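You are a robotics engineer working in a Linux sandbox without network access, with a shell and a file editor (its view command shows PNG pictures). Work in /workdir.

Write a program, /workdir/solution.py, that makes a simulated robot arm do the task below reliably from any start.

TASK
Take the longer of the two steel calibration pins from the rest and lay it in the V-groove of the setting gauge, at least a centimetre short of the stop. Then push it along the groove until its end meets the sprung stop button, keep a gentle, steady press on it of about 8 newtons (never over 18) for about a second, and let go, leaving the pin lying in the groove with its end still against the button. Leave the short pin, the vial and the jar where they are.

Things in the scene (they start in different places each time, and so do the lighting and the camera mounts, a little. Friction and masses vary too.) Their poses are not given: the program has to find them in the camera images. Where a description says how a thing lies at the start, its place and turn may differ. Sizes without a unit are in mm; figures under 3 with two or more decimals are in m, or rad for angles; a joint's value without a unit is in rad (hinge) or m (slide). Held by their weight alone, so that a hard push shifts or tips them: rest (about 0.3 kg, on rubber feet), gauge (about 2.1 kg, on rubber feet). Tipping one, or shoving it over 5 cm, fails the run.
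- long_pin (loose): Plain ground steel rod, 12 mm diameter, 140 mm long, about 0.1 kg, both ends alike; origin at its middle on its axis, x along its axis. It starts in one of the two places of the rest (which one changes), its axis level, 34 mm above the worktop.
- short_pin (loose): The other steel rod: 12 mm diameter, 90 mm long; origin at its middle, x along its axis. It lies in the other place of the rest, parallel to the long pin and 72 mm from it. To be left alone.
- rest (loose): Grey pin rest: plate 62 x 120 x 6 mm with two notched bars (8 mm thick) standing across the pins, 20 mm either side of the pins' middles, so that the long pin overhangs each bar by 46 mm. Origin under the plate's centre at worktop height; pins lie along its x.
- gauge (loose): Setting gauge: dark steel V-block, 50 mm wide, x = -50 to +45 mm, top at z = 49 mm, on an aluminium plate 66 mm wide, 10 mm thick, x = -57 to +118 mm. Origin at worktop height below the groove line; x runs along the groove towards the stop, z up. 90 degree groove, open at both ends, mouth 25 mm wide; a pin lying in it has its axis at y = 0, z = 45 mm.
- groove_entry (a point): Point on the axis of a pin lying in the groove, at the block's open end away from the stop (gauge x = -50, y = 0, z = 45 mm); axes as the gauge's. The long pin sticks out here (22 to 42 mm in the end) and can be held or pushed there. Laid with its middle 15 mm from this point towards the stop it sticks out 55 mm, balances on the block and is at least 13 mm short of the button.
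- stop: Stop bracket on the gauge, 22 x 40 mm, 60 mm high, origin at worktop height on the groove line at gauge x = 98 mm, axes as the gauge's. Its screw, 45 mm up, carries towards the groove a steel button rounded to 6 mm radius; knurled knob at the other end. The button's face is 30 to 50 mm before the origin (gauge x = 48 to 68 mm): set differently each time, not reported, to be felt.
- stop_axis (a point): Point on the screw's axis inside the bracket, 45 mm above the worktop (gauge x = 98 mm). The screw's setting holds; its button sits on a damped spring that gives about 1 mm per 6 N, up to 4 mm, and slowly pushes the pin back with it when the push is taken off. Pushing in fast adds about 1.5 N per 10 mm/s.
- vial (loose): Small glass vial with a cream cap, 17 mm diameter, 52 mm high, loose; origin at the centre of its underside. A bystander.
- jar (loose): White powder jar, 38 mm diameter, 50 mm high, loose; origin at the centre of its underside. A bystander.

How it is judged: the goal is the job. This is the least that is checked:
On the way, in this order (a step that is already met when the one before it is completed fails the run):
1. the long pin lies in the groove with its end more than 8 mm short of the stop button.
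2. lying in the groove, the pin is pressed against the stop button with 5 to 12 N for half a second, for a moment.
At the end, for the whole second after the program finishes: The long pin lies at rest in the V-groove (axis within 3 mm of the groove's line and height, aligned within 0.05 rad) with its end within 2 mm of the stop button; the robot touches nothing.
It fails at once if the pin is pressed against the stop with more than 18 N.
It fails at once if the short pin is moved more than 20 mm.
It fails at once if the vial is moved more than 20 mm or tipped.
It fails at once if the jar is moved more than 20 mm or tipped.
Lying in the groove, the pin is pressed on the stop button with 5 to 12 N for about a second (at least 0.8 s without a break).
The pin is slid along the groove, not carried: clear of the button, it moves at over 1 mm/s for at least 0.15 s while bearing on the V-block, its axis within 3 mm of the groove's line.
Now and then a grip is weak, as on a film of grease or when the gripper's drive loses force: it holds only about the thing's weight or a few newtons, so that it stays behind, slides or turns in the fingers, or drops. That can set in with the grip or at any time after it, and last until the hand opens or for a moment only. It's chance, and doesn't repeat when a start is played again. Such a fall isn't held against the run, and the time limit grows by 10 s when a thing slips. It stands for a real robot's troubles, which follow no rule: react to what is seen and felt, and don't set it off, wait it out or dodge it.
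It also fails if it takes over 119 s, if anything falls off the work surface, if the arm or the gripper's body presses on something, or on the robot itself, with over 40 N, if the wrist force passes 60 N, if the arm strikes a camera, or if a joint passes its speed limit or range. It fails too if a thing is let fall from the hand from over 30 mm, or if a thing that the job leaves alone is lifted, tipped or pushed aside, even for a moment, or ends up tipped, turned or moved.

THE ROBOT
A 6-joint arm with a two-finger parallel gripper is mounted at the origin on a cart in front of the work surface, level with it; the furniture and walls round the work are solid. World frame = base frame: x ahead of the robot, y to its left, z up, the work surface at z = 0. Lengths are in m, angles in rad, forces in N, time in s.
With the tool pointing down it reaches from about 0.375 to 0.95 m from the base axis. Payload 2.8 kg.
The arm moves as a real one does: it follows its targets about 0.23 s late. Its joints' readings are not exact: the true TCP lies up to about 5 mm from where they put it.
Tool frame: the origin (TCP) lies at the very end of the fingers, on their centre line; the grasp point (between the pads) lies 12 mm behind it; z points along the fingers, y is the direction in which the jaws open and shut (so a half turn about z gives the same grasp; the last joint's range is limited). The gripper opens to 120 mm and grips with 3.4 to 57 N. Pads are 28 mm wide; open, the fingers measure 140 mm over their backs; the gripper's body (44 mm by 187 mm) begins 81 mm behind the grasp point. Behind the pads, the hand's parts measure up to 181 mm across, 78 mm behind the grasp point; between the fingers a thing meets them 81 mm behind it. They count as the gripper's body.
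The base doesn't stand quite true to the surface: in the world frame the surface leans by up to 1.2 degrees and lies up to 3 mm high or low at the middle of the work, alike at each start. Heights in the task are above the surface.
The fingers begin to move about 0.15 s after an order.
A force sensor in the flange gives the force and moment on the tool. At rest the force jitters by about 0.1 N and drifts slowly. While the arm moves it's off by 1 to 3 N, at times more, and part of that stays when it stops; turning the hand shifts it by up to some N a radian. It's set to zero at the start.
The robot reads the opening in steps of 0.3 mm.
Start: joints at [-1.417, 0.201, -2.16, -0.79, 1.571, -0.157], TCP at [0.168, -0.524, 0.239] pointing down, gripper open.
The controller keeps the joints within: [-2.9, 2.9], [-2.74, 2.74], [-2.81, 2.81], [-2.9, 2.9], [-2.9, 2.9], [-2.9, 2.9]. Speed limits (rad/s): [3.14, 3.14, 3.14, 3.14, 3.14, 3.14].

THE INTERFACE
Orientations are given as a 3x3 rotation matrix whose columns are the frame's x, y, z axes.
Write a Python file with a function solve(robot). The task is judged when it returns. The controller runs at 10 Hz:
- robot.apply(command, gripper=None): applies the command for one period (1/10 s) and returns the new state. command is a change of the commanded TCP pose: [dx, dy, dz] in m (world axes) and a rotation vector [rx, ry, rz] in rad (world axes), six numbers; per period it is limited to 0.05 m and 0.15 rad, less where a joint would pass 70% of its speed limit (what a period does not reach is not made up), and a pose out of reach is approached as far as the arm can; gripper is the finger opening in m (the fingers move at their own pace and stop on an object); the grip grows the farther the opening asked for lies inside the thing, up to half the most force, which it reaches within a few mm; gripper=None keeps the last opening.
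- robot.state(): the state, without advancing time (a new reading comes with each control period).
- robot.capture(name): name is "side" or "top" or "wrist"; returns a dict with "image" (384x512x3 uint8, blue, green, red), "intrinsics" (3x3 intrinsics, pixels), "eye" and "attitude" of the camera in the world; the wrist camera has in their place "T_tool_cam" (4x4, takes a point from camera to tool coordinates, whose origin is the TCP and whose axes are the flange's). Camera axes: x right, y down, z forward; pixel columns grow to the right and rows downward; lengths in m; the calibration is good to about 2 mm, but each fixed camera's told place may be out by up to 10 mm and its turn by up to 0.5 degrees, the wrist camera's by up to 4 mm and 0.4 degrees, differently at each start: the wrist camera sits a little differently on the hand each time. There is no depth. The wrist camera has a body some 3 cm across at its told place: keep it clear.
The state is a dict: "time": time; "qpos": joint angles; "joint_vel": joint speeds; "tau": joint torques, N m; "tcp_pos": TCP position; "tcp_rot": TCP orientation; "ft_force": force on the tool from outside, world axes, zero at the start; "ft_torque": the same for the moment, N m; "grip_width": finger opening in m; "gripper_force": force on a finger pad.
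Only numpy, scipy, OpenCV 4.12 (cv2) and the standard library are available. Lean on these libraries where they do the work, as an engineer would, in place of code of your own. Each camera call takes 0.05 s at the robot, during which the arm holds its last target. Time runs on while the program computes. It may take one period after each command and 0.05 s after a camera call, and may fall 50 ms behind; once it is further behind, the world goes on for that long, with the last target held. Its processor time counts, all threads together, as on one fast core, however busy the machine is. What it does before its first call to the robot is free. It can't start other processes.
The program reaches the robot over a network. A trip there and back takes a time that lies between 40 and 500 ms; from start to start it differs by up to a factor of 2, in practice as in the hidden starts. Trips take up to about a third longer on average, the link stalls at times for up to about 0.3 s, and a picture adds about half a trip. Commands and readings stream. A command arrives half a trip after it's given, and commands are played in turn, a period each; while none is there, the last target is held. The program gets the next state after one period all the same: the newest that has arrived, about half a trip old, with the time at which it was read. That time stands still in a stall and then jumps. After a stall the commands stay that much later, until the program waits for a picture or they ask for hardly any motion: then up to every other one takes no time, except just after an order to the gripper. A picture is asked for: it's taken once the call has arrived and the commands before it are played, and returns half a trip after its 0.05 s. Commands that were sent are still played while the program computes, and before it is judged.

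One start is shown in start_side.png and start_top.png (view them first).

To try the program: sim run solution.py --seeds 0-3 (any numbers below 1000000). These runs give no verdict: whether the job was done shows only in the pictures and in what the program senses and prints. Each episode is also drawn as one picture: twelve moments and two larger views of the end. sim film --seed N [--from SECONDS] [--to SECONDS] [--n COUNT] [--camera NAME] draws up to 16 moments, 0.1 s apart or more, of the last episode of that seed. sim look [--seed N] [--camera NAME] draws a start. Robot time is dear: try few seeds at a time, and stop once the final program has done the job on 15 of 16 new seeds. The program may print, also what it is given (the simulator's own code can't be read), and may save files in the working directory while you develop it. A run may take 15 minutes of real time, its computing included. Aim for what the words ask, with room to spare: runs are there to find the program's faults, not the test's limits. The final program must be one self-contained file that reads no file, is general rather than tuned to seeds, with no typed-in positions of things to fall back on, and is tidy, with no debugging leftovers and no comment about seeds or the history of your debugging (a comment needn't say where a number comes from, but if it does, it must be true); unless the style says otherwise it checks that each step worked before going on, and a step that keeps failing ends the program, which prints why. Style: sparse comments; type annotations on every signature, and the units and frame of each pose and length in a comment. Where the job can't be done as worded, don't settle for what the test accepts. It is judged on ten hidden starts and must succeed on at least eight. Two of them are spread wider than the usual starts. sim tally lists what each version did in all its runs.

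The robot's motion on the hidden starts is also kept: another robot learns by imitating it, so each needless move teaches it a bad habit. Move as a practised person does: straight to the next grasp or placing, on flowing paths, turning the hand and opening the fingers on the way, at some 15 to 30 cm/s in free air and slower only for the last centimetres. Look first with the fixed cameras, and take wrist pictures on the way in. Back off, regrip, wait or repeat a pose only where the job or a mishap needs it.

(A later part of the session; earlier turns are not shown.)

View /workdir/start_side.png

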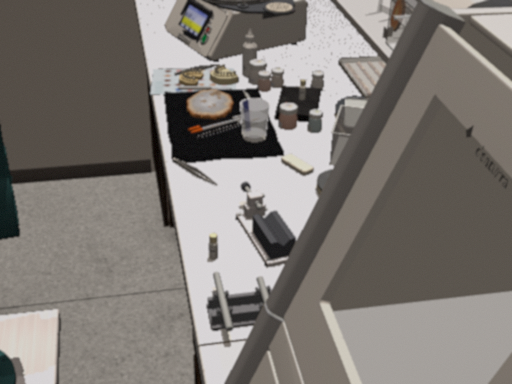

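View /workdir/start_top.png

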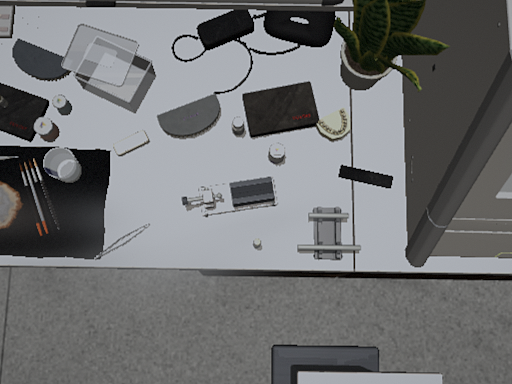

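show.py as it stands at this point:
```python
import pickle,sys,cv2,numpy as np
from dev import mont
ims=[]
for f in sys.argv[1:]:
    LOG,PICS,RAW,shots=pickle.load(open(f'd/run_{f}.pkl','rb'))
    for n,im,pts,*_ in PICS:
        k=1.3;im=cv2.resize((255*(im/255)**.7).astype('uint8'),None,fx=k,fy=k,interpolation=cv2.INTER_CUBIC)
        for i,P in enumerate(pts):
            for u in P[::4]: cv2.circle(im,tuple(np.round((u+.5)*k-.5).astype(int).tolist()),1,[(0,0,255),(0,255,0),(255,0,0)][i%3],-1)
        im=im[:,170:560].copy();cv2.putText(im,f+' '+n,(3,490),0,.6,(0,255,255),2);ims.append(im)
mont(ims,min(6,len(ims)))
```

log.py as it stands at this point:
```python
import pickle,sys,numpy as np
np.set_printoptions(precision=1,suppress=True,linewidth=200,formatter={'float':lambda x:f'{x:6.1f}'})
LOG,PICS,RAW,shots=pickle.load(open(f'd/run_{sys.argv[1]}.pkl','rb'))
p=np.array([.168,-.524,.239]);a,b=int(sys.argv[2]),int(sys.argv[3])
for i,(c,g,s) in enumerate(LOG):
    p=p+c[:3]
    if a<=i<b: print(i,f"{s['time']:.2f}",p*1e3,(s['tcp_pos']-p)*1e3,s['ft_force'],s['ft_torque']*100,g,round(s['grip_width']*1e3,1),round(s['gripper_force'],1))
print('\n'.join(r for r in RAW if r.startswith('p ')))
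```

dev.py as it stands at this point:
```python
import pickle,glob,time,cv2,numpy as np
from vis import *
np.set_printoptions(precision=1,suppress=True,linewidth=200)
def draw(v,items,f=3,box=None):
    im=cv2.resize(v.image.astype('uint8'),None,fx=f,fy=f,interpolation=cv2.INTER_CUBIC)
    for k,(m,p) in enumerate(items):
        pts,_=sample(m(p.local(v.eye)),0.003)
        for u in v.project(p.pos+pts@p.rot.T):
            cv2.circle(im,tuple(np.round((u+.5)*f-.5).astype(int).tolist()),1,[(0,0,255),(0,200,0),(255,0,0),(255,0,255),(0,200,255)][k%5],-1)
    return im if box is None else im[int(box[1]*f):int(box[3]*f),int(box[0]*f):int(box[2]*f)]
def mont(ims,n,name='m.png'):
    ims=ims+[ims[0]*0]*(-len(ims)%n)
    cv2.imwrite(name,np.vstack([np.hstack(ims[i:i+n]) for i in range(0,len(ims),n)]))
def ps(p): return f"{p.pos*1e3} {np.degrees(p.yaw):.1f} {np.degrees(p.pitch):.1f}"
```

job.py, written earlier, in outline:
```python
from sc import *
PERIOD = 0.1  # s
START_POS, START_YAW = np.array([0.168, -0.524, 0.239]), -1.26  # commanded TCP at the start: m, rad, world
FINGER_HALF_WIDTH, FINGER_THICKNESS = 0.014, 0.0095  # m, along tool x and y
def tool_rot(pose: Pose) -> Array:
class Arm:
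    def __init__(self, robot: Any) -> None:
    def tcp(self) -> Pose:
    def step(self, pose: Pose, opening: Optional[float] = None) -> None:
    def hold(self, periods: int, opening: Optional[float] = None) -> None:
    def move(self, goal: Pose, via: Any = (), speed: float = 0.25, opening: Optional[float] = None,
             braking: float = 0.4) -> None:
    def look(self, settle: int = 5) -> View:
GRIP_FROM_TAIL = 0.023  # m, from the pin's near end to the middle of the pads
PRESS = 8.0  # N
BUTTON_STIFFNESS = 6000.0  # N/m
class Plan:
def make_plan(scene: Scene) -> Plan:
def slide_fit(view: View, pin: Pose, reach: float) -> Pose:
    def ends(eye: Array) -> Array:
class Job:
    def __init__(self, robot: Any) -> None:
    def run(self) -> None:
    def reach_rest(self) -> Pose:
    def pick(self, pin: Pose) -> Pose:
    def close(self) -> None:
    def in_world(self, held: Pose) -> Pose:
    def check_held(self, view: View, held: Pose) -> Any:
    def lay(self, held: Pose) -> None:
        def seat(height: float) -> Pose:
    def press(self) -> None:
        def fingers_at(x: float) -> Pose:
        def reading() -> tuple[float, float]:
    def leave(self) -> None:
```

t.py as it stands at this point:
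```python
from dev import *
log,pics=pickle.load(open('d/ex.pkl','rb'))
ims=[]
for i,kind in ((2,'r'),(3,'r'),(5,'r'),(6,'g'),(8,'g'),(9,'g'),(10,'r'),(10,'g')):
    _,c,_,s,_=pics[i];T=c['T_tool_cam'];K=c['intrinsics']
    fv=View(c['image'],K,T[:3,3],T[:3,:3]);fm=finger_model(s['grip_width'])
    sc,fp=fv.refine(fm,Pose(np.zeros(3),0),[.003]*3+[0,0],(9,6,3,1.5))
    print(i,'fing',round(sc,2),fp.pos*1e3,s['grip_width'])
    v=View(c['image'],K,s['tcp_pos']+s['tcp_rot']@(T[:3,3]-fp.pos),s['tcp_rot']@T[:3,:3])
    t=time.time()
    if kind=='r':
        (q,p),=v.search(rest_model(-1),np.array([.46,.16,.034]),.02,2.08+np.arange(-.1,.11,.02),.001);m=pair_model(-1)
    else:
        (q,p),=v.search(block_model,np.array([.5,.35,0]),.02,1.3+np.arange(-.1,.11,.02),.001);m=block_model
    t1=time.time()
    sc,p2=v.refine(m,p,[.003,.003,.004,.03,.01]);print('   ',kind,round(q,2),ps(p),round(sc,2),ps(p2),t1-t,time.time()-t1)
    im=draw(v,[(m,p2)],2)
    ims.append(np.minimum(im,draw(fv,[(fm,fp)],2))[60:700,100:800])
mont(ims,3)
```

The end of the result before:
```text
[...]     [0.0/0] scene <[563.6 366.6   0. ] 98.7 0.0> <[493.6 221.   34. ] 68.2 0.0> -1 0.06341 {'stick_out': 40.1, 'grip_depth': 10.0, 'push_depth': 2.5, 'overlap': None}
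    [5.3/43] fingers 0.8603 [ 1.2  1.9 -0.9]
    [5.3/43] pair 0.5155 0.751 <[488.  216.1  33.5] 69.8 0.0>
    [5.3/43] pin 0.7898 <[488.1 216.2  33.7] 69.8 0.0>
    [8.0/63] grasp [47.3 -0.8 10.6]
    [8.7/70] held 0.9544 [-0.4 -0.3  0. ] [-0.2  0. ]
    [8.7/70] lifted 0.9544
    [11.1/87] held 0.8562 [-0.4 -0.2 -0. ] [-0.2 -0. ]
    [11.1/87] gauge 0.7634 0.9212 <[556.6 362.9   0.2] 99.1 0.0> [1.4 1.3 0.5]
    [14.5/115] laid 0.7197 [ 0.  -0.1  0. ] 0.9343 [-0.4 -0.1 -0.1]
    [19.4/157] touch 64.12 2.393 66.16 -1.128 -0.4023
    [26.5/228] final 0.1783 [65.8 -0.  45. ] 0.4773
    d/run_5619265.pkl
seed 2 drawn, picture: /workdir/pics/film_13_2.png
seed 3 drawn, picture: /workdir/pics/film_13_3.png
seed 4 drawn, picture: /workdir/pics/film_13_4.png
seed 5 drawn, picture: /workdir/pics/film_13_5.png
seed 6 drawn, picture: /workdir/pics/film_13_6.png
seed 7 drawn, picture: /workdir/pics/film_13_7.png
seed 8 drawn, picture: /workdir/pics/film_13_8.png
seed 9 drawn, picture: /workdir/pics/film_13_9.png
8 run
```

```bash
cd /workdir; python show.py 5585785 5592078 5610943 5619265; for r in 5585785 5610943; do python log.py $r 0 0 | paste - - - -; done; python log.py 5610943 95 160
```

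View /workdir/m.png

```text
p 19.38 61.99 2.9 62.41 2	p 19.48 62.12 3.1 62.42 2.3	p 19.57 62.26 3.8 62.46 2.5	p 19.68 62.37 4.3 62.48 2.7
p 19.78 62.45 5 62.48 3.3	p 19.88 62.52 5.4 62.48 3.5	p 19.97 62.55 5.4 62.5 3.1	p 20.08 62.54 5.4 62.5 3.2
p 20.17 62.54 5.3 62.58 3.3	p 20.27 62.55 5.8 62.62 3.2	p 20.38 62.55 5.5 62.69 3.2	p 20.48 62.55 5.6 62.74 3.2
p 20.57 62.55 5.6 62.8 3.1	p 20.68 62.55 5.4 62.88 3	p 20.77 62.55 5.4 62.94 3.1	p 20.87 62.55 5.4 63.01 3.2
p 20.98 62.54 5.7 63.06 3	p 21.07 62.54 5.7 63.11 3.2	p 21.18 62.54 5.4 63.18 3.4	p 21.28 62.55 5.3 63.26 3.1
p 21.38 62.55 5.6 63.31 3	p 21.48 62.54 5.2 63.39 3.2	p 21.57 62.54 5.4 63.45 3	p 21.67 62.55 5.5 63.51 3.6
p 21.78 62.54 5.4 63.58 3.3	p 21.88 62.54 5.5 63.64 3.4	p 21.98 62.55 5.5 63.7 3.3	p 22.08 62.55 5.5 63.76 3.1
p 22.18 62.55 5.3 63.84 3.3	p 22.27 62.54 5.4 63.91 3.6	p 22.38 62.55 5.5 63.97 3.1	p 22.48 62.54 5.6 64.02 3.4
p 22.57 62.55 5.6 64.08 3.3	p 22.68 62.66 6.5 64.06 3.2	p 22.78 62.73 6.8 64.05 3.5	p 22.88 62.76 7.1 64.04 3.3
p 22.98 62.79 6.8 64.07 3.8	p 23.07 62.81 7 64.08 3.7	p 23.17 62.82 7.1 64.1 3.8	p 23.27 62.85 7.5 64.1 3.9
p 23.37 62.85 7.4 64.12 4.4	p 23.48 62.85 7.3 64.14 4	p 23.58 62.84 7.5 64.15 4	
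p 18.68 67.87 2.1 68.35 5.3	p 18.78 67.97 2.7 68.35 5.5	p 18.88 68.06 3.3 68.35 5.7	p 18.98 68.12 3.9 68.33 6.1
p 19.07 68.2 4.1 68.33 6.3	p 19.18 68.24 4.5 68.33 6.4	p 19.28 68.24 4.3 68.34 6.4	p 19.38 68.24 4.3 68.44 6.3
p 19.48 68.25 4.3 68.53 6.4	p 19.58 68.25 4.2 68.63 6.3	p 19.68 68.25 4.6 68.7 6.4	p 19.77 68.25 4.4 68.8 6.4
p 19.88 68.25 4.3 68.9 6.3	p 19.98 68.25 4.3 68.99 6.4	p 20.07 68.25 4.3 69.08 6.4	p 20.18 68.25 4.3 69.17 6.5
p 20.28 68.24 4.2 69.27 6.5	p 20.38 68.25 4.3 69.36 6.5	p 20.48 68.25 4.2 69.46 6.4	p 20.58 68.25 4.1 69.56 6.7
p 20.68 68.24 4.1 69.66 6.5	p 20.77 68.25 4.4 69.74 6.6	p 20.88 68.25 4.3 69.83 6.6	p 20.98 68.25 4.3 69.92 6.4
p 21.07 68.25 4.4 70.01 6	p 21.18 68.37 5.2 70 7.4	p 21.27 68.46 5.8 69.99 7.2	p 21.38 68.48 6 69.98 7.4
p 21.48 68.51 6.1 69.98 7.5	p 21.57 68.56 6.3 69.98 7.5	p 21.68 68.59 6.4 69.99 7.4	p 21.78 68.59 6.6 70.02 7.6
p 21.88 68.62 6.4 70.07 7.5	p 21.98 68.62 6.8 70.1 7.5	p 22.07 68.63 6.5 70.14 7.4	p 22.18 68.63 6.8 70.17 7.4
p 22.27 68.63 6.6 70.21 7.4	p 22.37 68.62 6.5 70.25 7.4	p 22.48 68.63 6.7 70.28 7.6	p 22.57 68.62 6.7 70.3 7.3
p 22.67 68.63 6.6 70.35 8	p 22.77 68.61 6.5 70.39 8	p 22.88 68.62 6.5 70.43 8.3	p 22.98 68.61 6.6 70.46 8.1
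p 23.07 68.62 6.3 70.51 7.9	p 23.18 68.62 6.6 70.54 8.1	p 23.27 68.63 6.4 70.58 8.3	p 23.37 68.62 6.2 70.64 8
p 23.48 68.62 6.2 70.69 8.4	p 23.58 68.63 7 70.69 8.6	p 23.68 68.75 7.6 70.67 8.3	p 23.77 68.79 7.7 70.67 8.3
p 23.88 68.8 7.8 70.67 8.2	p 23.98 68.81 7.7 70.69 8.8	p 24.08 68.82 8.1 70.67 9.2	p 24.18 68.82 8.2 70.66 9.4
p 24.27 68.82 8.3 70.64 9.3	p 24.38 68.82 8.2 70.63 9.3		
95 12.31 [ 437.0  226.6   42.9] [  -2.5   -1.4   17.3] [  -3.6   -5.2    0.1] [ -21.2    9.6  -24.2] None 11.2 28.5
96 12.43 [ 437.1  226.7   40.4] [  -3.5   -1.6   16.9] [  -3.9   -5.0   -0.0] [ -21.4    7.1  -20.7] None 11.2 28.5
97 12.52 [ 437.2  226.7   38.4] [  -4.7   -1.8   15.2] [  -3.1   -5.5   -0.9] [ -22.8    7.7  -21.3] None 11.2 28.5
98 12.61 [ 437.2  226.7   36.9] [  -4.0   -1.4   13.4] [  -2.9   -6.2   -0.8] [ -20.8    7.1  -20.8] None 11.2 28.5
99 12.72 [ 437.2  226.7   36.0] [  -1.9   -0.5   10.8] [  -4.7   -5.3   -0.9] [ -19.9   10.2  -22.8] None 11.2 28.5
100 12.82 [ 437.2  226.7   35.7] [  -1.2   -0.2    8.4] [  -4.6   -4.9   -0.7] [ -20.3   11.4  -21.6] None 11.2 28.5
101 12.92 [ 437.2  226.7   35.7] [  -0.6    0.1    5.8] [  -4.0   -5.0   -0.4] [ -20.0    9.4  -21.4] None 11.2 28.5
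102 13.03 [ 437.2  226.7   35.7] [  -0.1    0.3    3.6] [  -3.4   -5.4   -1.1] [ -15.4    4.0  -27.3] None 11.2 28.5
103 13.12 [ 437.2  226.7   35.7] [   0.6    0.4    2.5] [  -3.7   -6.0    1.8] [ -20.7   13.1  -26.0] None 11.2 28.5
104 13.22 [ 437.2  226.7   35.7] [   0.9    0.6    1.9] [  -7.2   -7.3   10.0] [ -43.1   90.8  -14.5] 0.018 11.2 28.5
105 13.32 [ 437.2  226.7   35.7] [   1.0    0.6    1.6] [  -9.7   -9.1   14.0] [ -55.4  135.6  -10.0] 0.018 11.2 28.5
106 13.42 [ 437.2  226.7   35.7] [   1.1    0.6    1.5] [ -10.7   -9.4   16.1] [ -63.2  156.3   -7.5] 0.018 11.2 28.5
107 13.52 [ 437.0  224.6   35.6] [   1.3    2.7    1.5] [ -10.7   -9.4   16.3] [ -63.4  160.7   -6.6] None 11.2 28.5
108 13.62 [ 436.5  218.7   35.5] [   1.7    8.7    1.6] [  -6.5   -7.0    7.8] [ -33.8   64.9  -19.3] None 11.9 6.1
109 13.72 [ 436.0  212.1   35.3] [   2.0   15.1    0.5] [  -3.7   -5.9    0.3] [ -17.1   11.2  -21.9] None 17.3 0.0
110 13.82 [ 435.7  208.1   35.2] [   2.1   19.0    0.3] [  -4.0   -5.3    0.5] [ -17.9   13.2  -23.4] None 18.0 0.0
111 13.93 [ 435.5  206.7   35.2] [   2.3   20.5    0.4] [  -3.8   -6.0   -0.3] [ -16.6   10.1  -23.7] None 18.0 0.0
112 14.01 [ 435.5  206.7   35.2] [   2.4   20.6    0.5] [  -3.6   -5.4    0.1] [ -14.7    9.1  -22.9] None 18.0 0.0
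113 14.11 [ 435.5  206.7   35.2] [   3.7   18.1    1.0] [  -4.2   -4.5    0.8] [  -9.7    7.0  -21.9] None 18.0 0.0
114 14.22 [ 435.5  206.7   35.2] [   2.4   11.7    0.5] [  -4.0   -4.6    1.1] [ -13.0   12.2  -21.1] 0.0 18.0 0.0
115 14.32 [ 435.5  206.7   35.2] [   1.2    6.1   -0.3] [  -3.9   -4.0    0.4] [ -14.2    9.1  -20.2] None 18.0 0.0
116 14.42 [ 435.5  206.7   35.2] [   0.9    3.3   -0.4] [  -4.3   -4.4    0.1] [ -13.6    9.9  -20.0] None 18.0 0.0
117 14.52 [ 435.5  206.7   35.2] [   0.7    1.7   -0.4] [  -4.0   -4.8    0.7] [ -13.0   10.4  -22.9] None 18.0 0.0
118 15.18 [ 435.7  208.7   35.2] [   0.3   -1.6   -0.3] [  -2.9   -4.8    0.7] [  -9.2  -13.1  -24.8] None 11.2 28.5
119 15.27 [ 435.9  210.7   35.2] [   0.1   -3.6   -0.3] [  -2.6   -4.5    1.0] [  -8.6  -13.0  -25.2] None 11.2 28.5
120 15.38 [ 436.0  212.7   35.2] [  -0.1   -5.6   -0.3] [  -2.6   -4.7    1.1] [  -9.0  -16.3  -26.6] None 11.2 28.5
121 15.47 [ 436.2  214.7   35.2] [  -0.3   -7.6   -0.3] [  -2.5   -4.6    1.2] [  -8.8  -15.8  -25.0] None 11.2 28.5
122 15.58 [ 436.4  216.7   35.2] [  -0.4   -9.6   -0.3] [  -2.6   -4.5    1.1] [  -8.9  -14.3  -24.5] None 11.2 28.5
123 15.67 [ 436.5  218.2   35.2] [  -0.5  -11.1   -0.3] [  -2.4   -4.6    1.2] [  -9.7  -15.5  -25.2] None 11.2 28.5
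124 15.78 [ 436.6  219.2   35.2] [  -0.8  -12.0   -0.4] [  -1.8   -5.9    1.1] [ -30.0  -18.2  -24.1] None 11.2 28.5
125 15.88 [ 436.6  219.9   35.2] [  -0.9  -10.5   -0.2] [  -1.7   -6.4    0.7] [ -28.5  -27.3  -26.8] None 11.2 28.5
126 15.97 [ 436.7  220.4   35.2] [  -0.6   -8.4   -0.3] [  -2.5   -6.3    1.2] [ -27.9  -21.8  -28.5] None 11.2 28.5
127 16.08 [ 436.7  220.8   35.2] [  -0.3   -5.9   -0.3] [  -2.4   -6.0    1.8] [ -28.9  -23.7  -28.0] None 11.2 28.5
128 16.18 [ 436.7  221.1   35.2] [  -0.1   -4.4   -0.3] [  -2.4   -6.3    1.9] [ -29.5  -26.3  -27.4] None 11.2 28.5
129 16.27 [ 436.7  221.3   35.2] [   0.0   -3.1   -0.3] [  -1.8   -6.4    1.2] [ -30.2  -26.9  -27.9] None 11.2 28.5
130 16.38 [ 436.8  221.5   35.2] [   0.1   -2.2   -0.3] [  -2.3   -6.2    1.7] [ -31.4  -26.6  -27.4] None 11.2 28.5
131 16.47 [ 436.8  221.7   35.2] [   0.2   -1.7   -0.3] [  -1.6   -6.4    1.5] [ -32.7  -28.7  -27.0] None 11.2 28.5
132 16.57 [ 436.8  221.9   35.2] [   0.2   -1.4   -0.4] [  -1.5   -6.3    1.5] [ -30.5  -27.2  -25.6] None 11.2 28.5
133 16.68 [ 436.8  222.1   35.2] [   0.3   -1.2   -0.4] [  -1.6   -6.0    1.6] [ -30.3  -28.0  -25.2] None 11.2 28.5
134 16.77 [ 436.8  222.3   35.2] [   0.3   -1.1   -0.4] [  -1.5   -6.6    1.4] [ -31.3  -27.8  -25.4] None 11.2 28.5
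135 16.88 [ 436.8  222.5   35.2] [   0.3   -1.1   -0.4] [  -1.6   -6.3    1.6] [ -33.8  -29.4  -26.1] None 11.2 28.5
136 16.97 [ 436.9  222.7   35.2] [   0.3   -0.9   -0.4] [  -1.6   -6.6    1.4] [ -32.7  -31.1  -27.8] None 11.2 28.5
137 17.05 [ 436.9  222.9   35.2] [   0.3   -0.9   -0.4] [  -1.5   -6.6    1.5] [ -32.7  -31.2  -27.2] None 11.2 28.5
138 17.05 [ 436.9  223.0   35.2] [   0.3   -1.1   -0.4] [  -1.5   -6.6    1.5] [ -32.7  -31.2  -27.2] None 11.2 28.5
139 17.27 [ 436.9  223.2   35.2] [   0.3   -0.8   -0.5] [  -1.5   -6.3    2.8] [ -33.4  -30.1  -28.6] None 11.2 28.5
140 17.38 [ 436.9  223.4   35.2] [   0.3   -0.9   -0.5] [  -1.6   -6.4    2.9] [ -36.0  -30.1  -26.2] None 11.2 28.5
141 17.48 [ 436.9  223.6   35.2] [   0.3   -0.9   -0.5] [  -1.3   -6.3    2.6] [ -36.5  -35.1  -27.0] None 11.2 28.5
142 17.57 [ 437.0  223.8   35.2] [   0.3   -1.0   -0.6] [  -1.1   -6.7    3.1] [ -38.3  -33.0  -27.0] None 11.2 28.5
143 17.67 [ 437.0  224.0   35.2] [   0.2   -1.0   -0.6] [  -1.3   -6.7    2.6] [ -41.2  -38.8  -27.9] None 11.2 28.5
144 17.77 [ 437.0  224.2   35.2] [   0.2   -0.9   -0.6] [  -0.8   -6.7    3.2] [ -37.9  -41.0  -29.3] None 11.2 28.5
145 17.88 [ 437.0  224.4   35.2] [   0.2   -0.9   -0.6] [  -0.5   -6.7    3.2] [ -39.5  -43.4  -30.1] None 11.2 28.5
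146 17.98 [ 437.0  224.6   35.2] [   0.2   -1.0   -0.5] [  -1.0   -6.9    3.0] [ -40.7  -44.8  -28.5] None 11.2 28.5
147 18.07 [ 437.0  224.8   35.2] [   0.2   -1.0   -0.6] [  -0.6   -7.0    3.4] [ -40.3  -47.2  -29.6] None 11.2 28.5
148 18.18 [ 437.1  225.0   35.2] [   0.2   -1.0   -0.6] [  -0.8   -7.0    3.3] [ -44.3  -47.6  -30.2] None 11.2 28.5
149 18.27 [ 437.1  225.2   35.2] [   0.2   -1.1   -0.6] [  -0.9   -7.0    3.3] [ -49.7  -49.8  -28.9] None 11.2 28.5
150 18.38 [ 437.1  225.4   35.2] [   0.2   -1.2   -0.6] [  -1.2   -7.8    4.0] [ -59.2  -46.1  -28.4] None 11.2 28.5
151 18.48 [ 437.1  225.6   35.2] [   0.2   -1.3   -0.6] [  -1.1   -8.4    4.2] [ -71.7  -45.8  -29.1] None 11.2 28.5
152 18.58 [ 437.1  225.8   35.2] [   0.2   -1.4   -0.6] [  -1.3   -8.8    5.1] [ -82.2  -44.5  -28.3] None 11.2 28.5
153 18.68 [ 437.1  225.0   35.2] [   0.3   -0.4   -0.6] [  -1.4   -9.4    5.3] [ -92.9  -39.8  -27.7] None 11.2 28.5
154 18.78 [ 437.1  225.0   35.2] [   0.3   -0.3   -0.6] [  -1.3  -10.0    5.5] [-102.2  -35.8  -29.1] None 11.2 28.5
155 18.88 [ 437.1  225.0   35.2] [   0.3   -0.3   -0.6] [  -1.6  -10.6    5.7] [-111.2  -33.5  -28.4] None 11.2 28.5
156 18.98 [ 437.0  225.0   35.2] [   0.3   -0.2   -0.6] [  -1.8  -10.8    6.1] [-117.5  -30.6  -28.0] None 11.2 28.5
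157 19.07 [ 437.0  225.0   35.2] [   0.3   -0.1   -0.6] [  -1.8  -11.1    6.3] [-124.9  -28.4  -28.6] None 11.2 28.5
158 19.18 [ 437.0  225.0   35.2] [   0.3   -0.1   -0.6] [  -1.8  -11.0    6.4] [-123.6  -28.2  -27.4] None 11.2 28.5
159 19.28 [ 437.0  225.0   35.2] [   0.3   -0.1   -0.6] [  -1.6  -11.0    6.4] [-123.7  -28.6  -27.4] None 11.2 28.5
p 18.68 67.87 2.1 68.35 5.3
p 18.78 67.97 2.7 68.35 5.5
p 18.88 68.06 3.3 68.35 5.7
p 18.98 68.12 3.9 68.33 6.1
p 19.07 68.2 4.1 68.33 6.3
p 19.18 68.24 4.5 68.33 6.4
p 19.28 68.24 4.3 68.34 6.4
p 19.38 68.24 4.3 68.44 6.3
p 19.48 68.25 4.3 68.53 6.4
p 19.58 68.25 4.2 68.63 6.3
p 19.68 68.25 4.6 68.7 6.4
p 19.77 68.25 4.4 68.8 6.4
p 19.88 68.25 4.3 68.9 6.3
p 19.98 68.25 4.3 68.99 6.4
p 20.07 68.25 4.3 69.08 6.4
p 20.18 68.25 4.3 69.17 6.5
p 20.28 68.24 4.2 69.27 6.5
p 20.38 68.25 4.3 69.36 6.5
p 20.48 68.25 4.2 69.46 6.4
p 20.58 68.25 4.1 69.56 6.7
p 20.68 68.24 4.1 69.66 6.5
p 20.77 68.25 4.4 69.74 6.6
p 20.88 68.25 4.3 69.83 6.6
p 20.98 68.25 4.3 69.92 6.4
p 21.07 68.25 4.4 70.01 6
p 21.18 68.37 5.2 70 7.4
p 21.27 68.46 5.8 69.99 7.2
p 21.38 68.48 6 69.98 7.4
p 21.48 68.51 6.1 69.98 7.5
p 21.57 68.56 6.3 69.98 7.5
p 21.68 68.59 6.4 69.99 7.4
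p 21.78 68.59 6.6 70.02 7.6
p 21.88 68.62 6.4 70.07 7.5
p 21.98 68.62 6.8 70.1 7.5
p 22.07 68.63 6.5 70.14 7.4
p 22.18 68.63 6.8 70.17 7.4
p 22.27 68.63 6.6 70.21 7.4
p 22.37 68.62 6.5 70.25 7.4
p 22.48 68.63 6.7 70.28 7.6
p 22.57 68.62 6.7 70.3 7.3
p 22.67 68.63 6.6 70.35 8
p 22.77 68.61 6.5 70.39 8
p 22.88 68.62 6.5 70.43 8.3
p 22.98 68.61 6.6 70.46 8.1
p 23.07 68.62 6.3 70.51 7.9
p 23.18 68.62 6.6 70.54 8.1
p 23.27 68.63 6.4 70.58 8.3
p 23.37 68.62 6.2 70.64 8
p 23.48 68.62 6.2 70.69 8.4
p 23.58 68.63 7 70.69 8.6
p 23.68 68.75 7.6 70.67 8.3
p 23.77 68.79 7.7 70.67 8.3
p 23.88 68.8 7.8 70.67 8.2
p 23.98 68.81 7.7 70.69 8.8
p 24.08 68.82 8.1 70.67 9.2
p 24.18 68.82 8.2 70.66 9.4
p 24.27 68.82 8.3 70.64 9.3
p 24.38 68.82 8.2 70.63 9.3
```

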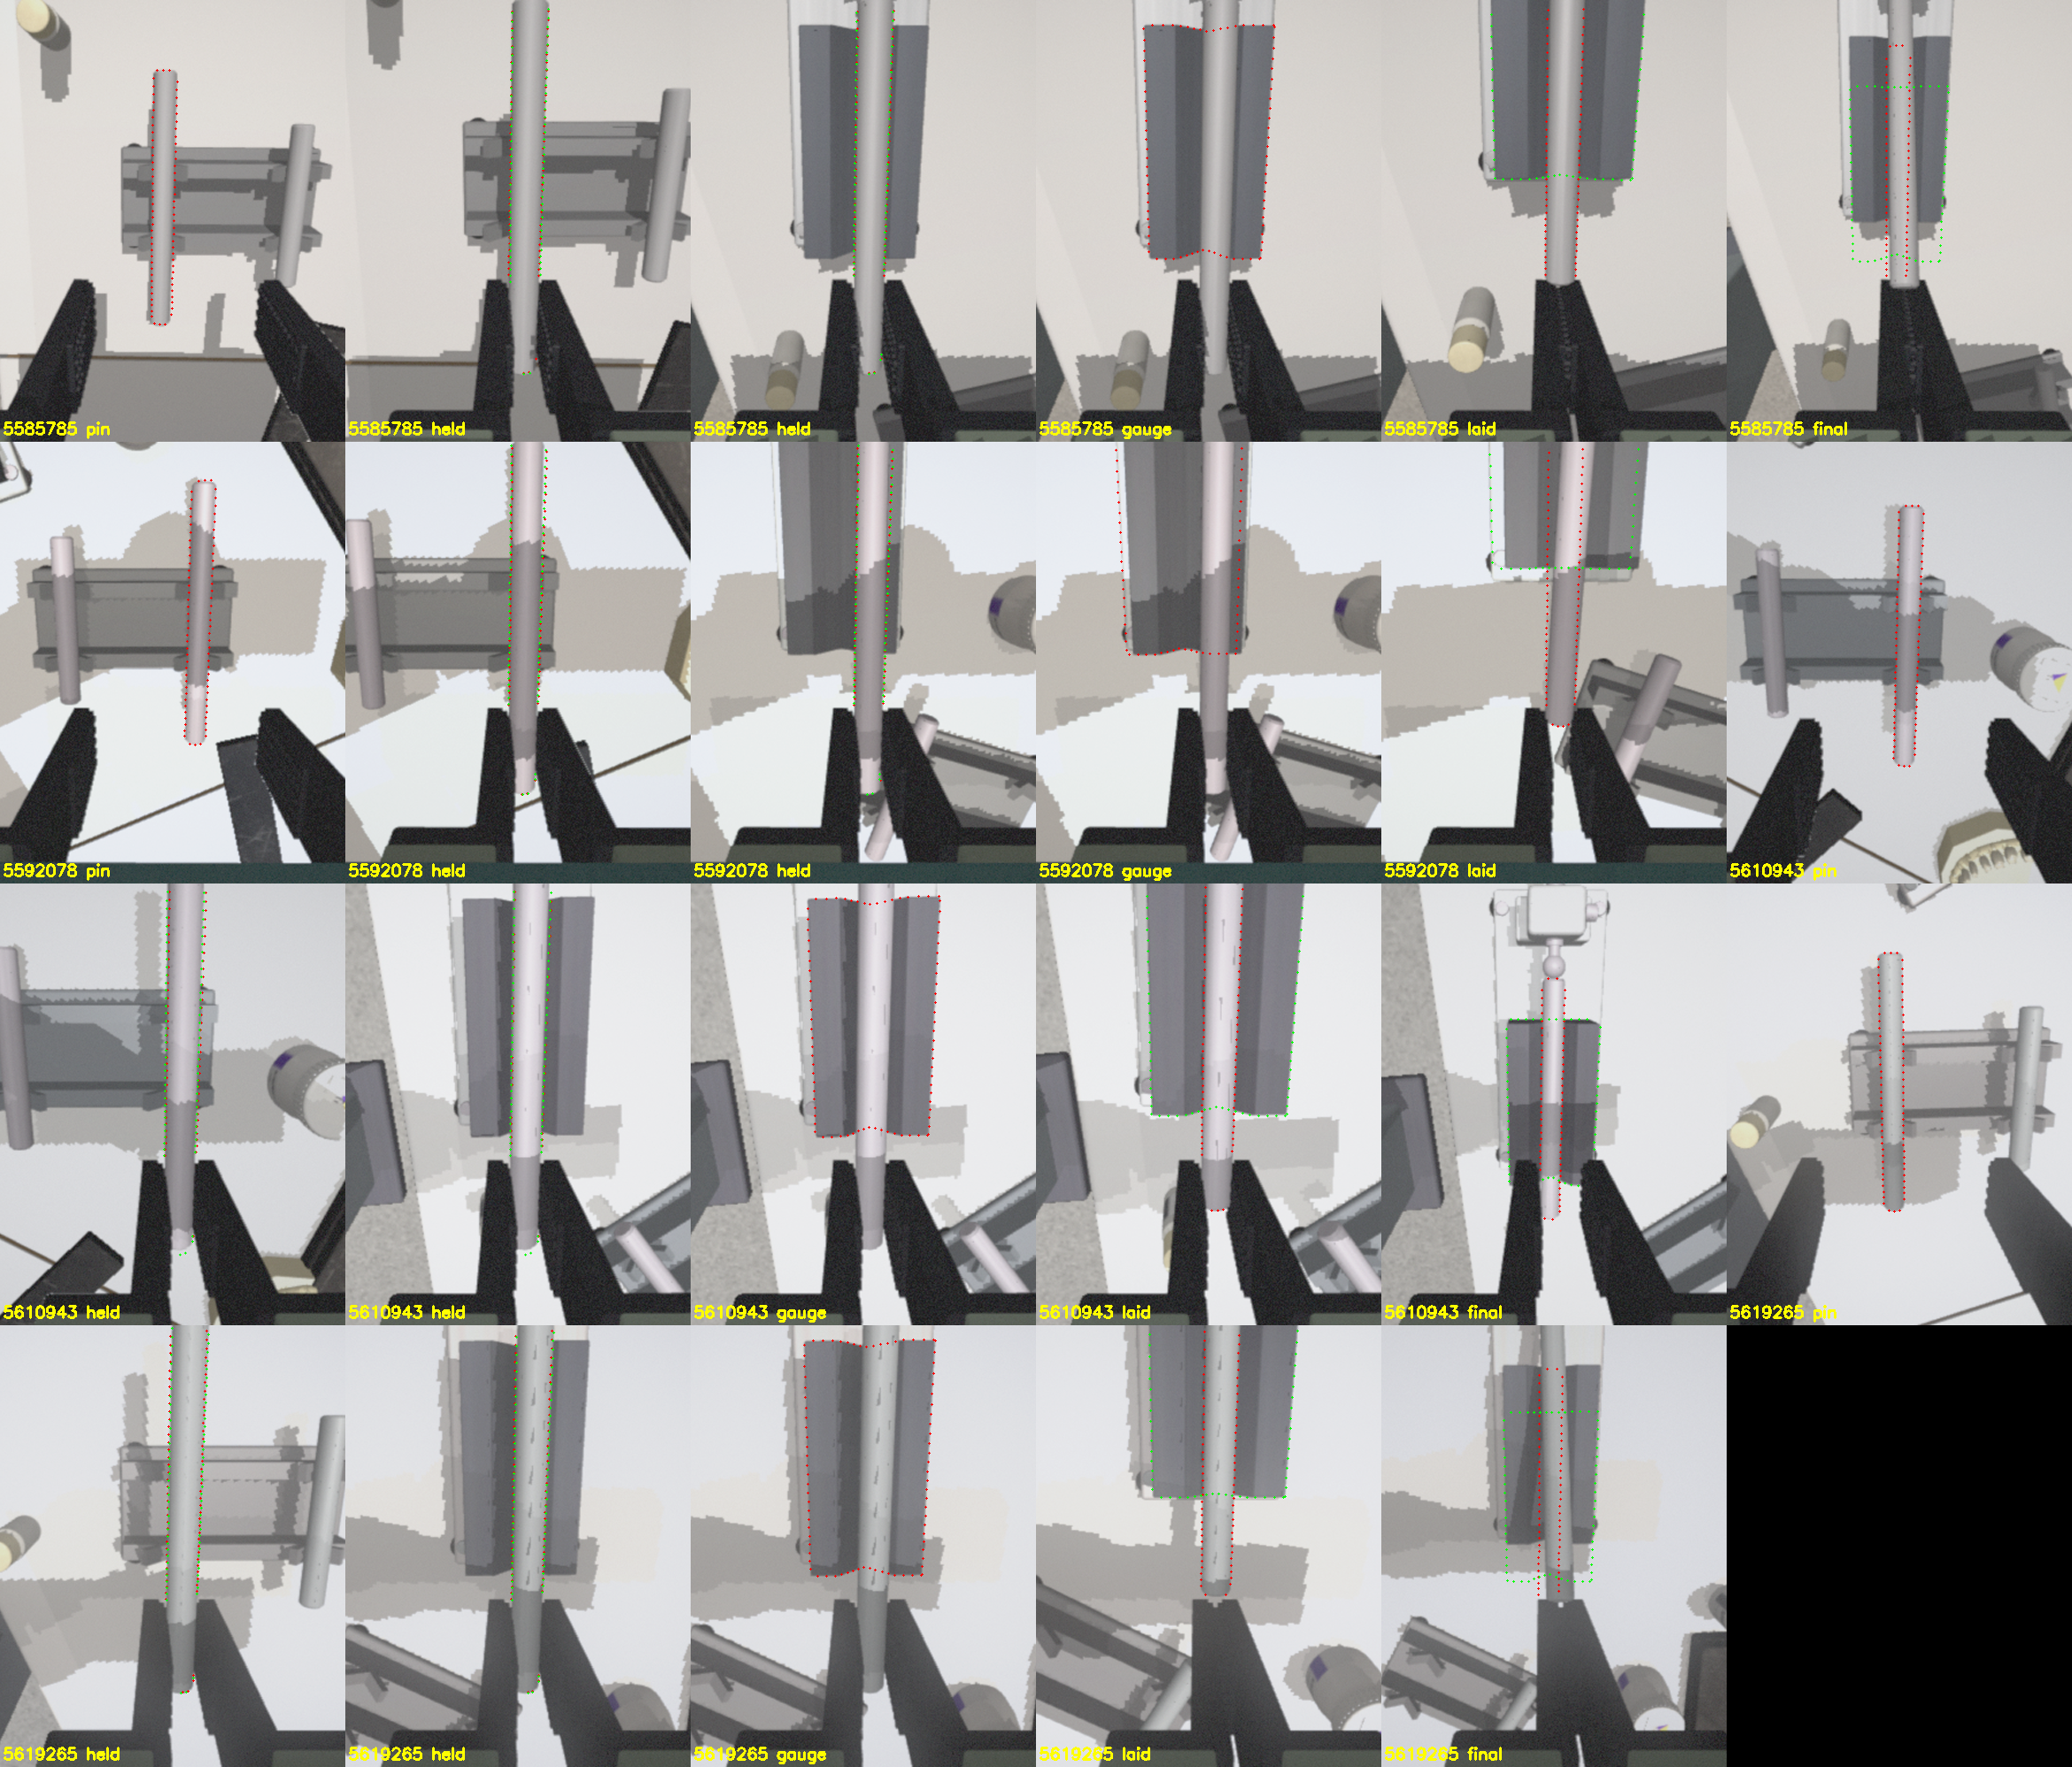

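```bash
cd /workdir; cat > t.py <<'E'
from dev import *
from job import *
for f in sorted(glob.glob('d/run_*'))[2:]:
    LOG,PICS,RAW,shots=pickle.load(open(f,'rb'))
    out=[]
    for n,im,pts,(K,e,R,cov),P in PICS:
        v=View(im,K,e,R);v.covered=cov
        if n=='gauge':
            s,g=v.refine(block_model,Pose(*P[0]),[.003,.003,.005,.02,.05]);out.append(f'G {ps(g)}')
        if n=='laid':
            s,g=v.refine(block_model,Pose(*P[1]),[.003,.003,.005,.02,.05]);out.append(f'L {ps(g)}')
        if n=='pin':
            side=int([r for r in RAW if r.startswith('scene')][0].split('>')[2].split()[0])
            s,g=v.refine(pin_model,Pose(*P[0]),[.003,.003,.01,.02,.0]);out.append(f'P {ps(g)}')
            s,g=v.refine(pair_model(side),Pose(*P[0]),[.003,.003,.01,.02,.05]);out.append(f'PP {g.pos[2]*1e3:.1f} {np.degrees(g.pitch):.1f}')
    k=[i for i,l in enumerate(LOG) if l[1]==0.018][0]
    F=np.array([l[2]['ft_force'] for l in LOG]);Z=np.array([l[2]['tcp_pos'][2] for l in LOG]);zc=.239+np.cumsum([l[0][2] for l in LOG])
    print(f[6:13],*out);print('    ',(F[k-2:k+6,2]-F[k-10:k-5,2].mean()),(Z[k-2:k+6]-zc[k])*1e3)
E
python t.py
```

```text
5585785 P [488.5 146.8  32.8] 90.7 0.0 PP 30.8 0.6 G [493.2 347.4   0.4] 75.3 -0.1 L [493.3 346.6   0. ] 75.3 0.3
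     [ 0.3 -0.2 -0.3 -0.2  0.1  0.2 -0.3  0.7] [ 4.4  2.7  1.   0.1 -0.4 -0.3 -0.4 -0.2]
5586128 P [522.1 150.2  31.8] 122.1 0.0 PP 32.0 0.4 G [578.8 309.2  -1.2] 75.3 -0.1 L [578.6 308.3  -1.8] 75.4 -0.0
     [-0.3  0.3  2.3  4.7  6.9  8.3  8.2  0.8] [ 4.3  2.4  1.4  0.8  0.6  0.5  0.5 -0.3]
5586568 P [508.4 132.2  31.9] 86.6 0.0 PP 31.4 -0.1 G [568.7 328.7  -1. ] 92.4 0.7 L [568.4 328.1  -1.7] 92.3 0.3
     [0.2 0.4 0.6 0.  0.5 0.9 1.8 1.4] [ 5.4  3.2  1.6  0.6  0.1 -0.1 -0.2 -0.2]
5592078 P [612.4 149.2  30.9] 64.2 0.0 PP 30.7 -0.2 G [531.1 314.1   3.1] 82.5 -2.5 L [529.7 313.9   1.4] 82.0 -0.5
     [ 4.3  3.7  3.2  5.2  5.9  6.1  6.3 -0.5] [ 5.4  3.3  1.8  1.3  1.1  0.9  0.9 -1.3]
5610742 P [560.9 146.7  31.8] 91.3 0.0 PP 31.9 0.3 G [452.6 295.1  -0.4] 74.0 -0.3 L [452.8 294.7  -0.7] 74.0 0.1
     [-0.  -0.  -0.4  0.2  2.5  4.   5.4  0.6] [ 3.1  1.7  0.8  0.2  0.1 -0.  -0.1 -0.7]
5610943 P [574.8 178.3  32.2] 121.8 0.0 PP 32.2 0.2 G [442.7 293.2   0.2] 85.3 -0.2 L [443.2 293.   -0. ] 85.3 0.3
     [-0.6  2.2 10.4 14.4 16.5 16.7  8.3  0.7] [3.6 2.5 1.9 1.6 1.5 1.4 1.3 0.1]
5612676 P [545.6 145.4  31.8] 112.1 0.0 PP 32.2 0.4 G [591.8 293.2  -2.1] 80.4 0.0 L [591.7 292.9  -2.5] 80.3 -0.0
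     [ 3.8  3.7  4.2  8.2 10.  10.  10.4 -0.2] [ 5.8  3.4  1.8  1.   0.7  0.5  0.5 -0.7]
5619265 P [488.1 216.2  33.9] 69.8 0.0 PP 33.5 0.1 G [556.5 363.1   0.3] 99.1 0.4 L [556.6 363.    0.4] 99.1 0.7
     [ 0.4  0.   0.4 -0.1  0.3  0.8  0.6  0.6] [ 5.2  3.1  1.6  0.6  0.1 -0.1 -0.3 -0.2]
```

```bash
cd /workdir; python log.py 5610943 42 76 | grep -v '^p'; python log.py 5610742 54 72| grep -v '^p'; cat > t.py <<'E'
from dev import *
from job import *
ims=[]
for f in sorted(glob.glob('d/run_*'))[2:]:
    LOG,PICS,RAW,shots=pickle.load(open(f,'rb'))
    for n,im,pts,(K,e,R,cov),P in PICS[1:3]:
        v=View(255*(im/255)**.6,K,e,R)
        a=draw(v,[(pin_model,Pose(*P[0]))],4,(250,230,320,340));cv2.putText(a,f[6:13],(0,20),0,.6,(0,255,0));ims.append(a)
mont(ims,8)
E
python t.py
```

View /workdir/m.png

```text
42 5.24 [ 586.5  149.2   89.0] [ -17.1   -4.7   47.7] [  -2.4   -6.7   -0.5] [ -18.3    1.4  -22.8] None 70.0 0.0
43 5.33 [ 586.5  149.2   89.0] [ -11.3   -2.3   33.4] [  -2.3   -5.3   -1.2] [ -15.8    2.2  -20.7] None 70.0 0.0
44 5.43 [ 586.5  149.2   89.0] [  -7.6   -0.8   20.6] [  -1.0   -6.0   -0.3] [ -17.3    1.7  -22.3] None 70.0 0.0
45 5.53 [ 586.5  149.2   89.0] [  -4.9   -0.0   11.4] [  -2.2   -5.7    1.0] [ -16.6    3.9  -22.7] None 70.0 0.0
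46 5.63 [ 586.5  149.2   89.0] [  -2.5    0.2    5.5] [  -0.9   -5.4    0.5] [ -16.8    2.1  -22.0] None 70.0 0.0
47 6.38 [ 587.8  148.1   86.3] [  -1.1    1.6    2.3] [  -2.0   -5.5    0.4] [ -15.4    4.2  -19.9] 0.027 70.0 0.0
48 6.48 [ 590.9  145.5   78.6] [  -4.2    4.2    9.9] [  -1.9   -5.6    0.2] [ -14.9    5.2  -20.3] 0.027 70.0 0.0
49 6.58 [ 594.3  142.7   67.6] [  -7.6    7.0   20.9] [  -2.0   -5.6    0.2] [ -16.0    5.1  -20.1] 0.027 70.0 0.0
50 6.69 [ 596.6  140.9   57.4] [  -9.9    8.9   31.1] [  -2.2   -5.9    0.2] [ -17.1    4.9  -20.9] 0.027 70.0 0.0
51 6.79 [ 598.0  139.7   48.4] [ -10.9   10.1   39.8] [  -1.8   -5.6    1.0] [ -15.6    3.5  -20.4] 0.027 69.0 0.0
52 6.88 [ 598.8  139.0   40.6] [ -10.7   10.9   45.5] [  -2.1   -6.1    0.8] [ -17.2    5.1  -22.3] 0.027 50.3 0.0
53 6.99 [ 599.3  138.6   34.2] [  -9.1   10.9   45.7] [  -2.6   -5.6    1.4] [ -13.4    5.7  -19.7] 0.027 29.9 0.0
54 7.08 [ 599.5  138.5   29.1] [  -7.3    8.6   43.5] [  -3.0   -5.5    0.8] [ -17.8    5.3  -21.9] 0.027 27.5 0.0
55 7.18 [ 599.6  138.4   25.5] [  -4.9    5.6   37.2] [  -1.0   -6.3    0.4] [ -19.5    2.0  -22.3] 0.027 27.2 0.0
56 7.28 [ 599.6  138.4   23.2] [  -3.0    3.5   30.8] [  -1.4   -6.5    0.8] [ -17.4    2.1  -21.8] 0.027 26.9 0.0
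57 7.38 [ 599.6  138.4   22.2] [  -1.7    2.1   23.6] [  -1.6   -6.2    0.8] [ -19.2    2.6  -23.0] 0.027 26.9 0.0
58 7.48 [ 599.6  138.4   22.2] [  -0.8    1.3   16.7] [  -1.4   -7.4    0.2] [ -18.6    3.6  -23.4] None 26.9 0.0
59 7.59 [ 599.6  138.4   22.2] [  -0.3    0.8   10.4] [  -2.8   -6.6    0.8] [ -17.1    2.5  -22.0] None 26.9 0.0
60 7.68 [ 599.6  138.4   22.2] [  -0.0    0.6    6.3] [  -1.5   -5.5    0.2] [ -16.3    4.4  -20.6] 0.0 26.9 0.0
61 7.78 [ 599.6  138.4   22.2] [   0.1    0.5    3.2] [  -2.1   -5.6    0.2] [ -17.0    5.1  -22.4] 0.0 26.9 0.0
62 7.88 [ 599.6  138.4   22.2] [   0.2    0.4    1.3] [  -2.0   -5.6    0.9] [ -15.5    3.0  -20.0] 0.0 26.9 0.0
63 7.98 [ 599.6  138.4   22.2] [   0.3    0.4    0.4] [  -2.2   -5.9    0.8] [ -16.3    3.3  -21.5] 0.0 26.9 0.0
64 8.08 [ 599.6  138.4   22.2] [   0.3    0.4    0.0] [  -2.2   -6.0    0.5] [ -16.6    2.4  -21.3] 0.0 26.9 0.0
65 8.18 [ 599.6  138.4   22.2] [   0.3    0.3   -0.2] [  -2.5   -6.8    1.5] [ -25.9   19.4  -17.4] 0.0 11.6 13.1
66 8.29 [ 599.6  138.4   24.9] [   0.2    0.2   -3.0] [  -3.3   -6.9    1.9] [ -30.0   31.1  -16.4] None 11.2 28.5
67 8.38 [ 599.6  138.4   32.3] [   0.2    0.1  -10.4] [  -3.0   -6.8    1.6] [ -32.1   20.5  -17.1] None 11.6 11.9
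68 8.48 [ 599.6  138.4   44.1] [   0.1    0.2  -22.5] [  -2.5   -6.3    1.1] [ -26.7   15.0  -21.3] None 11.9 2.9
69 8.57 [ 599.6  138.4   55.4] [   0.1    0.2  -33.8] [  -2.6   -6.0    0.8] [ -24.9   14.3  -19.1] None 11.9 2.8
70 8.69 [ 599.6  138.4   63.4] [   0.1    0.2  -41.8] [  -2.7   -6.1    1.1] [ -24.5   13.0  -19.6] None 11.9 2.8
71 8.78 [ 599.6  138.4   68.4] [   0.0    0.2  -46.7] [  -2.3   -6.0    0.2] [ -22.2   10.6  -19.5] None 11.9 2.8
72 8.88 [ 599.6  138.4   70.2] [   1.0    0.3  -43.3] [  -2.6   -6.2   -1.6] [ -26.1    2.7  -21.4] None 11.2 28.5
73 9.55 [ 597.9  139.3   72.8] [   2.0   -0.6   -4.0] [  -1.9   -6.3   -1.1] [ -22.2    2.0  -23.5] None 11.2 28.5
74 9.66 [ 590.4  143.2   76.0] [   9.4   -4.5   -6.9] [  -1.4   -6.4   -1.3] [ -22.8    1.1  -22.2] None 11.2 28.5
75 9.75 [ 577.3  150.0   78.8] [  22.5  -11.4   -9.5] [  -1.8   -6.6   -1.3] [ -23.3    0.3  -22.2] None 11.2 28.5
54 7.15 [ 562.0   99.8   21.8] [  -0.3    1.7   22.7] [   5.5    6.2    0.9] [   0.2   -1.3    1.8] 0.027 26.9 0.0
55 7.25 [ 562.0   99.8   21.8] [  -0.0    1.1   15.9] [   5.6    5.7   -0.8] [   0.5   -1.0    3.0] None 26.9 0.0
56 7.35 [ 562.0   99.8   21.8] [   0.2    0.7   10.3] [   5.4    6.0   -0.1] [  -0.3   -0.4    1.7] None 26.9 0.0
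57 7.44 [ 562.0   99.8   21.8] [   0.2    0.6    6.2] [   5.1    6.1    0.2] [   0.3   -0.6    1.8] 0.0 26.9 0.0
58 7.55 [ 562.0   99.8   21.8] [   0.2    0.5    2.9] [   5.7    6.2    0.9] [   0.4    0.2    1.7] 0.0 26.9 0.0
59 7.64 [ 562.0   99.8   21.8] [   0.3    0.4    1.2] [   5.6    6.9    0.6] [  -0.4   -0.4    1.1] 0.0 26.9 0.0
60 7.74 [ 562.0   99.8   21.8] [   0.3    0.4    0.4] [   5.7    6.7    1.0] [   0.7    0.2    1.8] 0.0 26.9 0.0
61 7.85 [ 562.0   99.8   21.8] [   0.4    0.4    0.0] [   5.5    6.8    0.7] [   0.0   -1.9    1.1] 0.0 26.5 0.0
62 7.95 [ 562.0   99.8   21.8] [   0.1    0.4   -0.3] [   4.5    6.4    1.2] [   3.0   17.6    8.3] 0.0 11.6 28.5
63 8.05 [ 562.0   99.8   24.5] [   0.1    0.4   -3.1] [   4.2    6.1    2.2] [   2.3   32.4    7.6] None 11.2 28.5
64 8.15 [ 562.0   99.8   31.8] [   0.1    0.4  -10.5] [   4.1    5.8    2.5] [   1.2   32.6    8.1] None 11.2 28.5
65 8.25 [ 562.0   99.8   43.7] [   0.1    0.4  -22.4] [   4.1    5.8    2.5] [   0.2   35.1    7.2] None 11.2 28.5
66 8.34 [ 562.0   99.8   54.9] [   0.1    0.4  -33.6] [   4.2    5.6    2.7] [   0.6   34.0    7.7] None 11.2 28.5
67 8.45 [ 562.0   99.8   63.0] [   0.1    0.4  -41.7] [   3.9    6.1    2.9] [   0.2   33.9    8.4] None 11.2 28.5
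68 8.55 [ 562.0   99.8   68.0] [   0.0    0.4  -46.4] [   5.1    6.4   -0.5] [   2.2   13.8    4.8] None 11.2 28.5
69 8.64 [ 562.0   99.8   69.8] [   1.3    0.3  -43.0] [   5.5    6.5   -1.0] [  -4.7   -0.8    2.0] None 11.2 28.5
70 9.31 [ 560.8  101.0   72.3] [   1.5   -0.9   -4.0] [   5.4    6.5   -1.3] [  -2.4   -0.8    1.5] None 11.2 28.5
71 9.42 [ 555.1  106.9   75.6] [   7.1   -6.8   -6.8] [   5.5    6.5   -1.4] [  -3.0   -2.1    1.9] None 11.2 28.5
```

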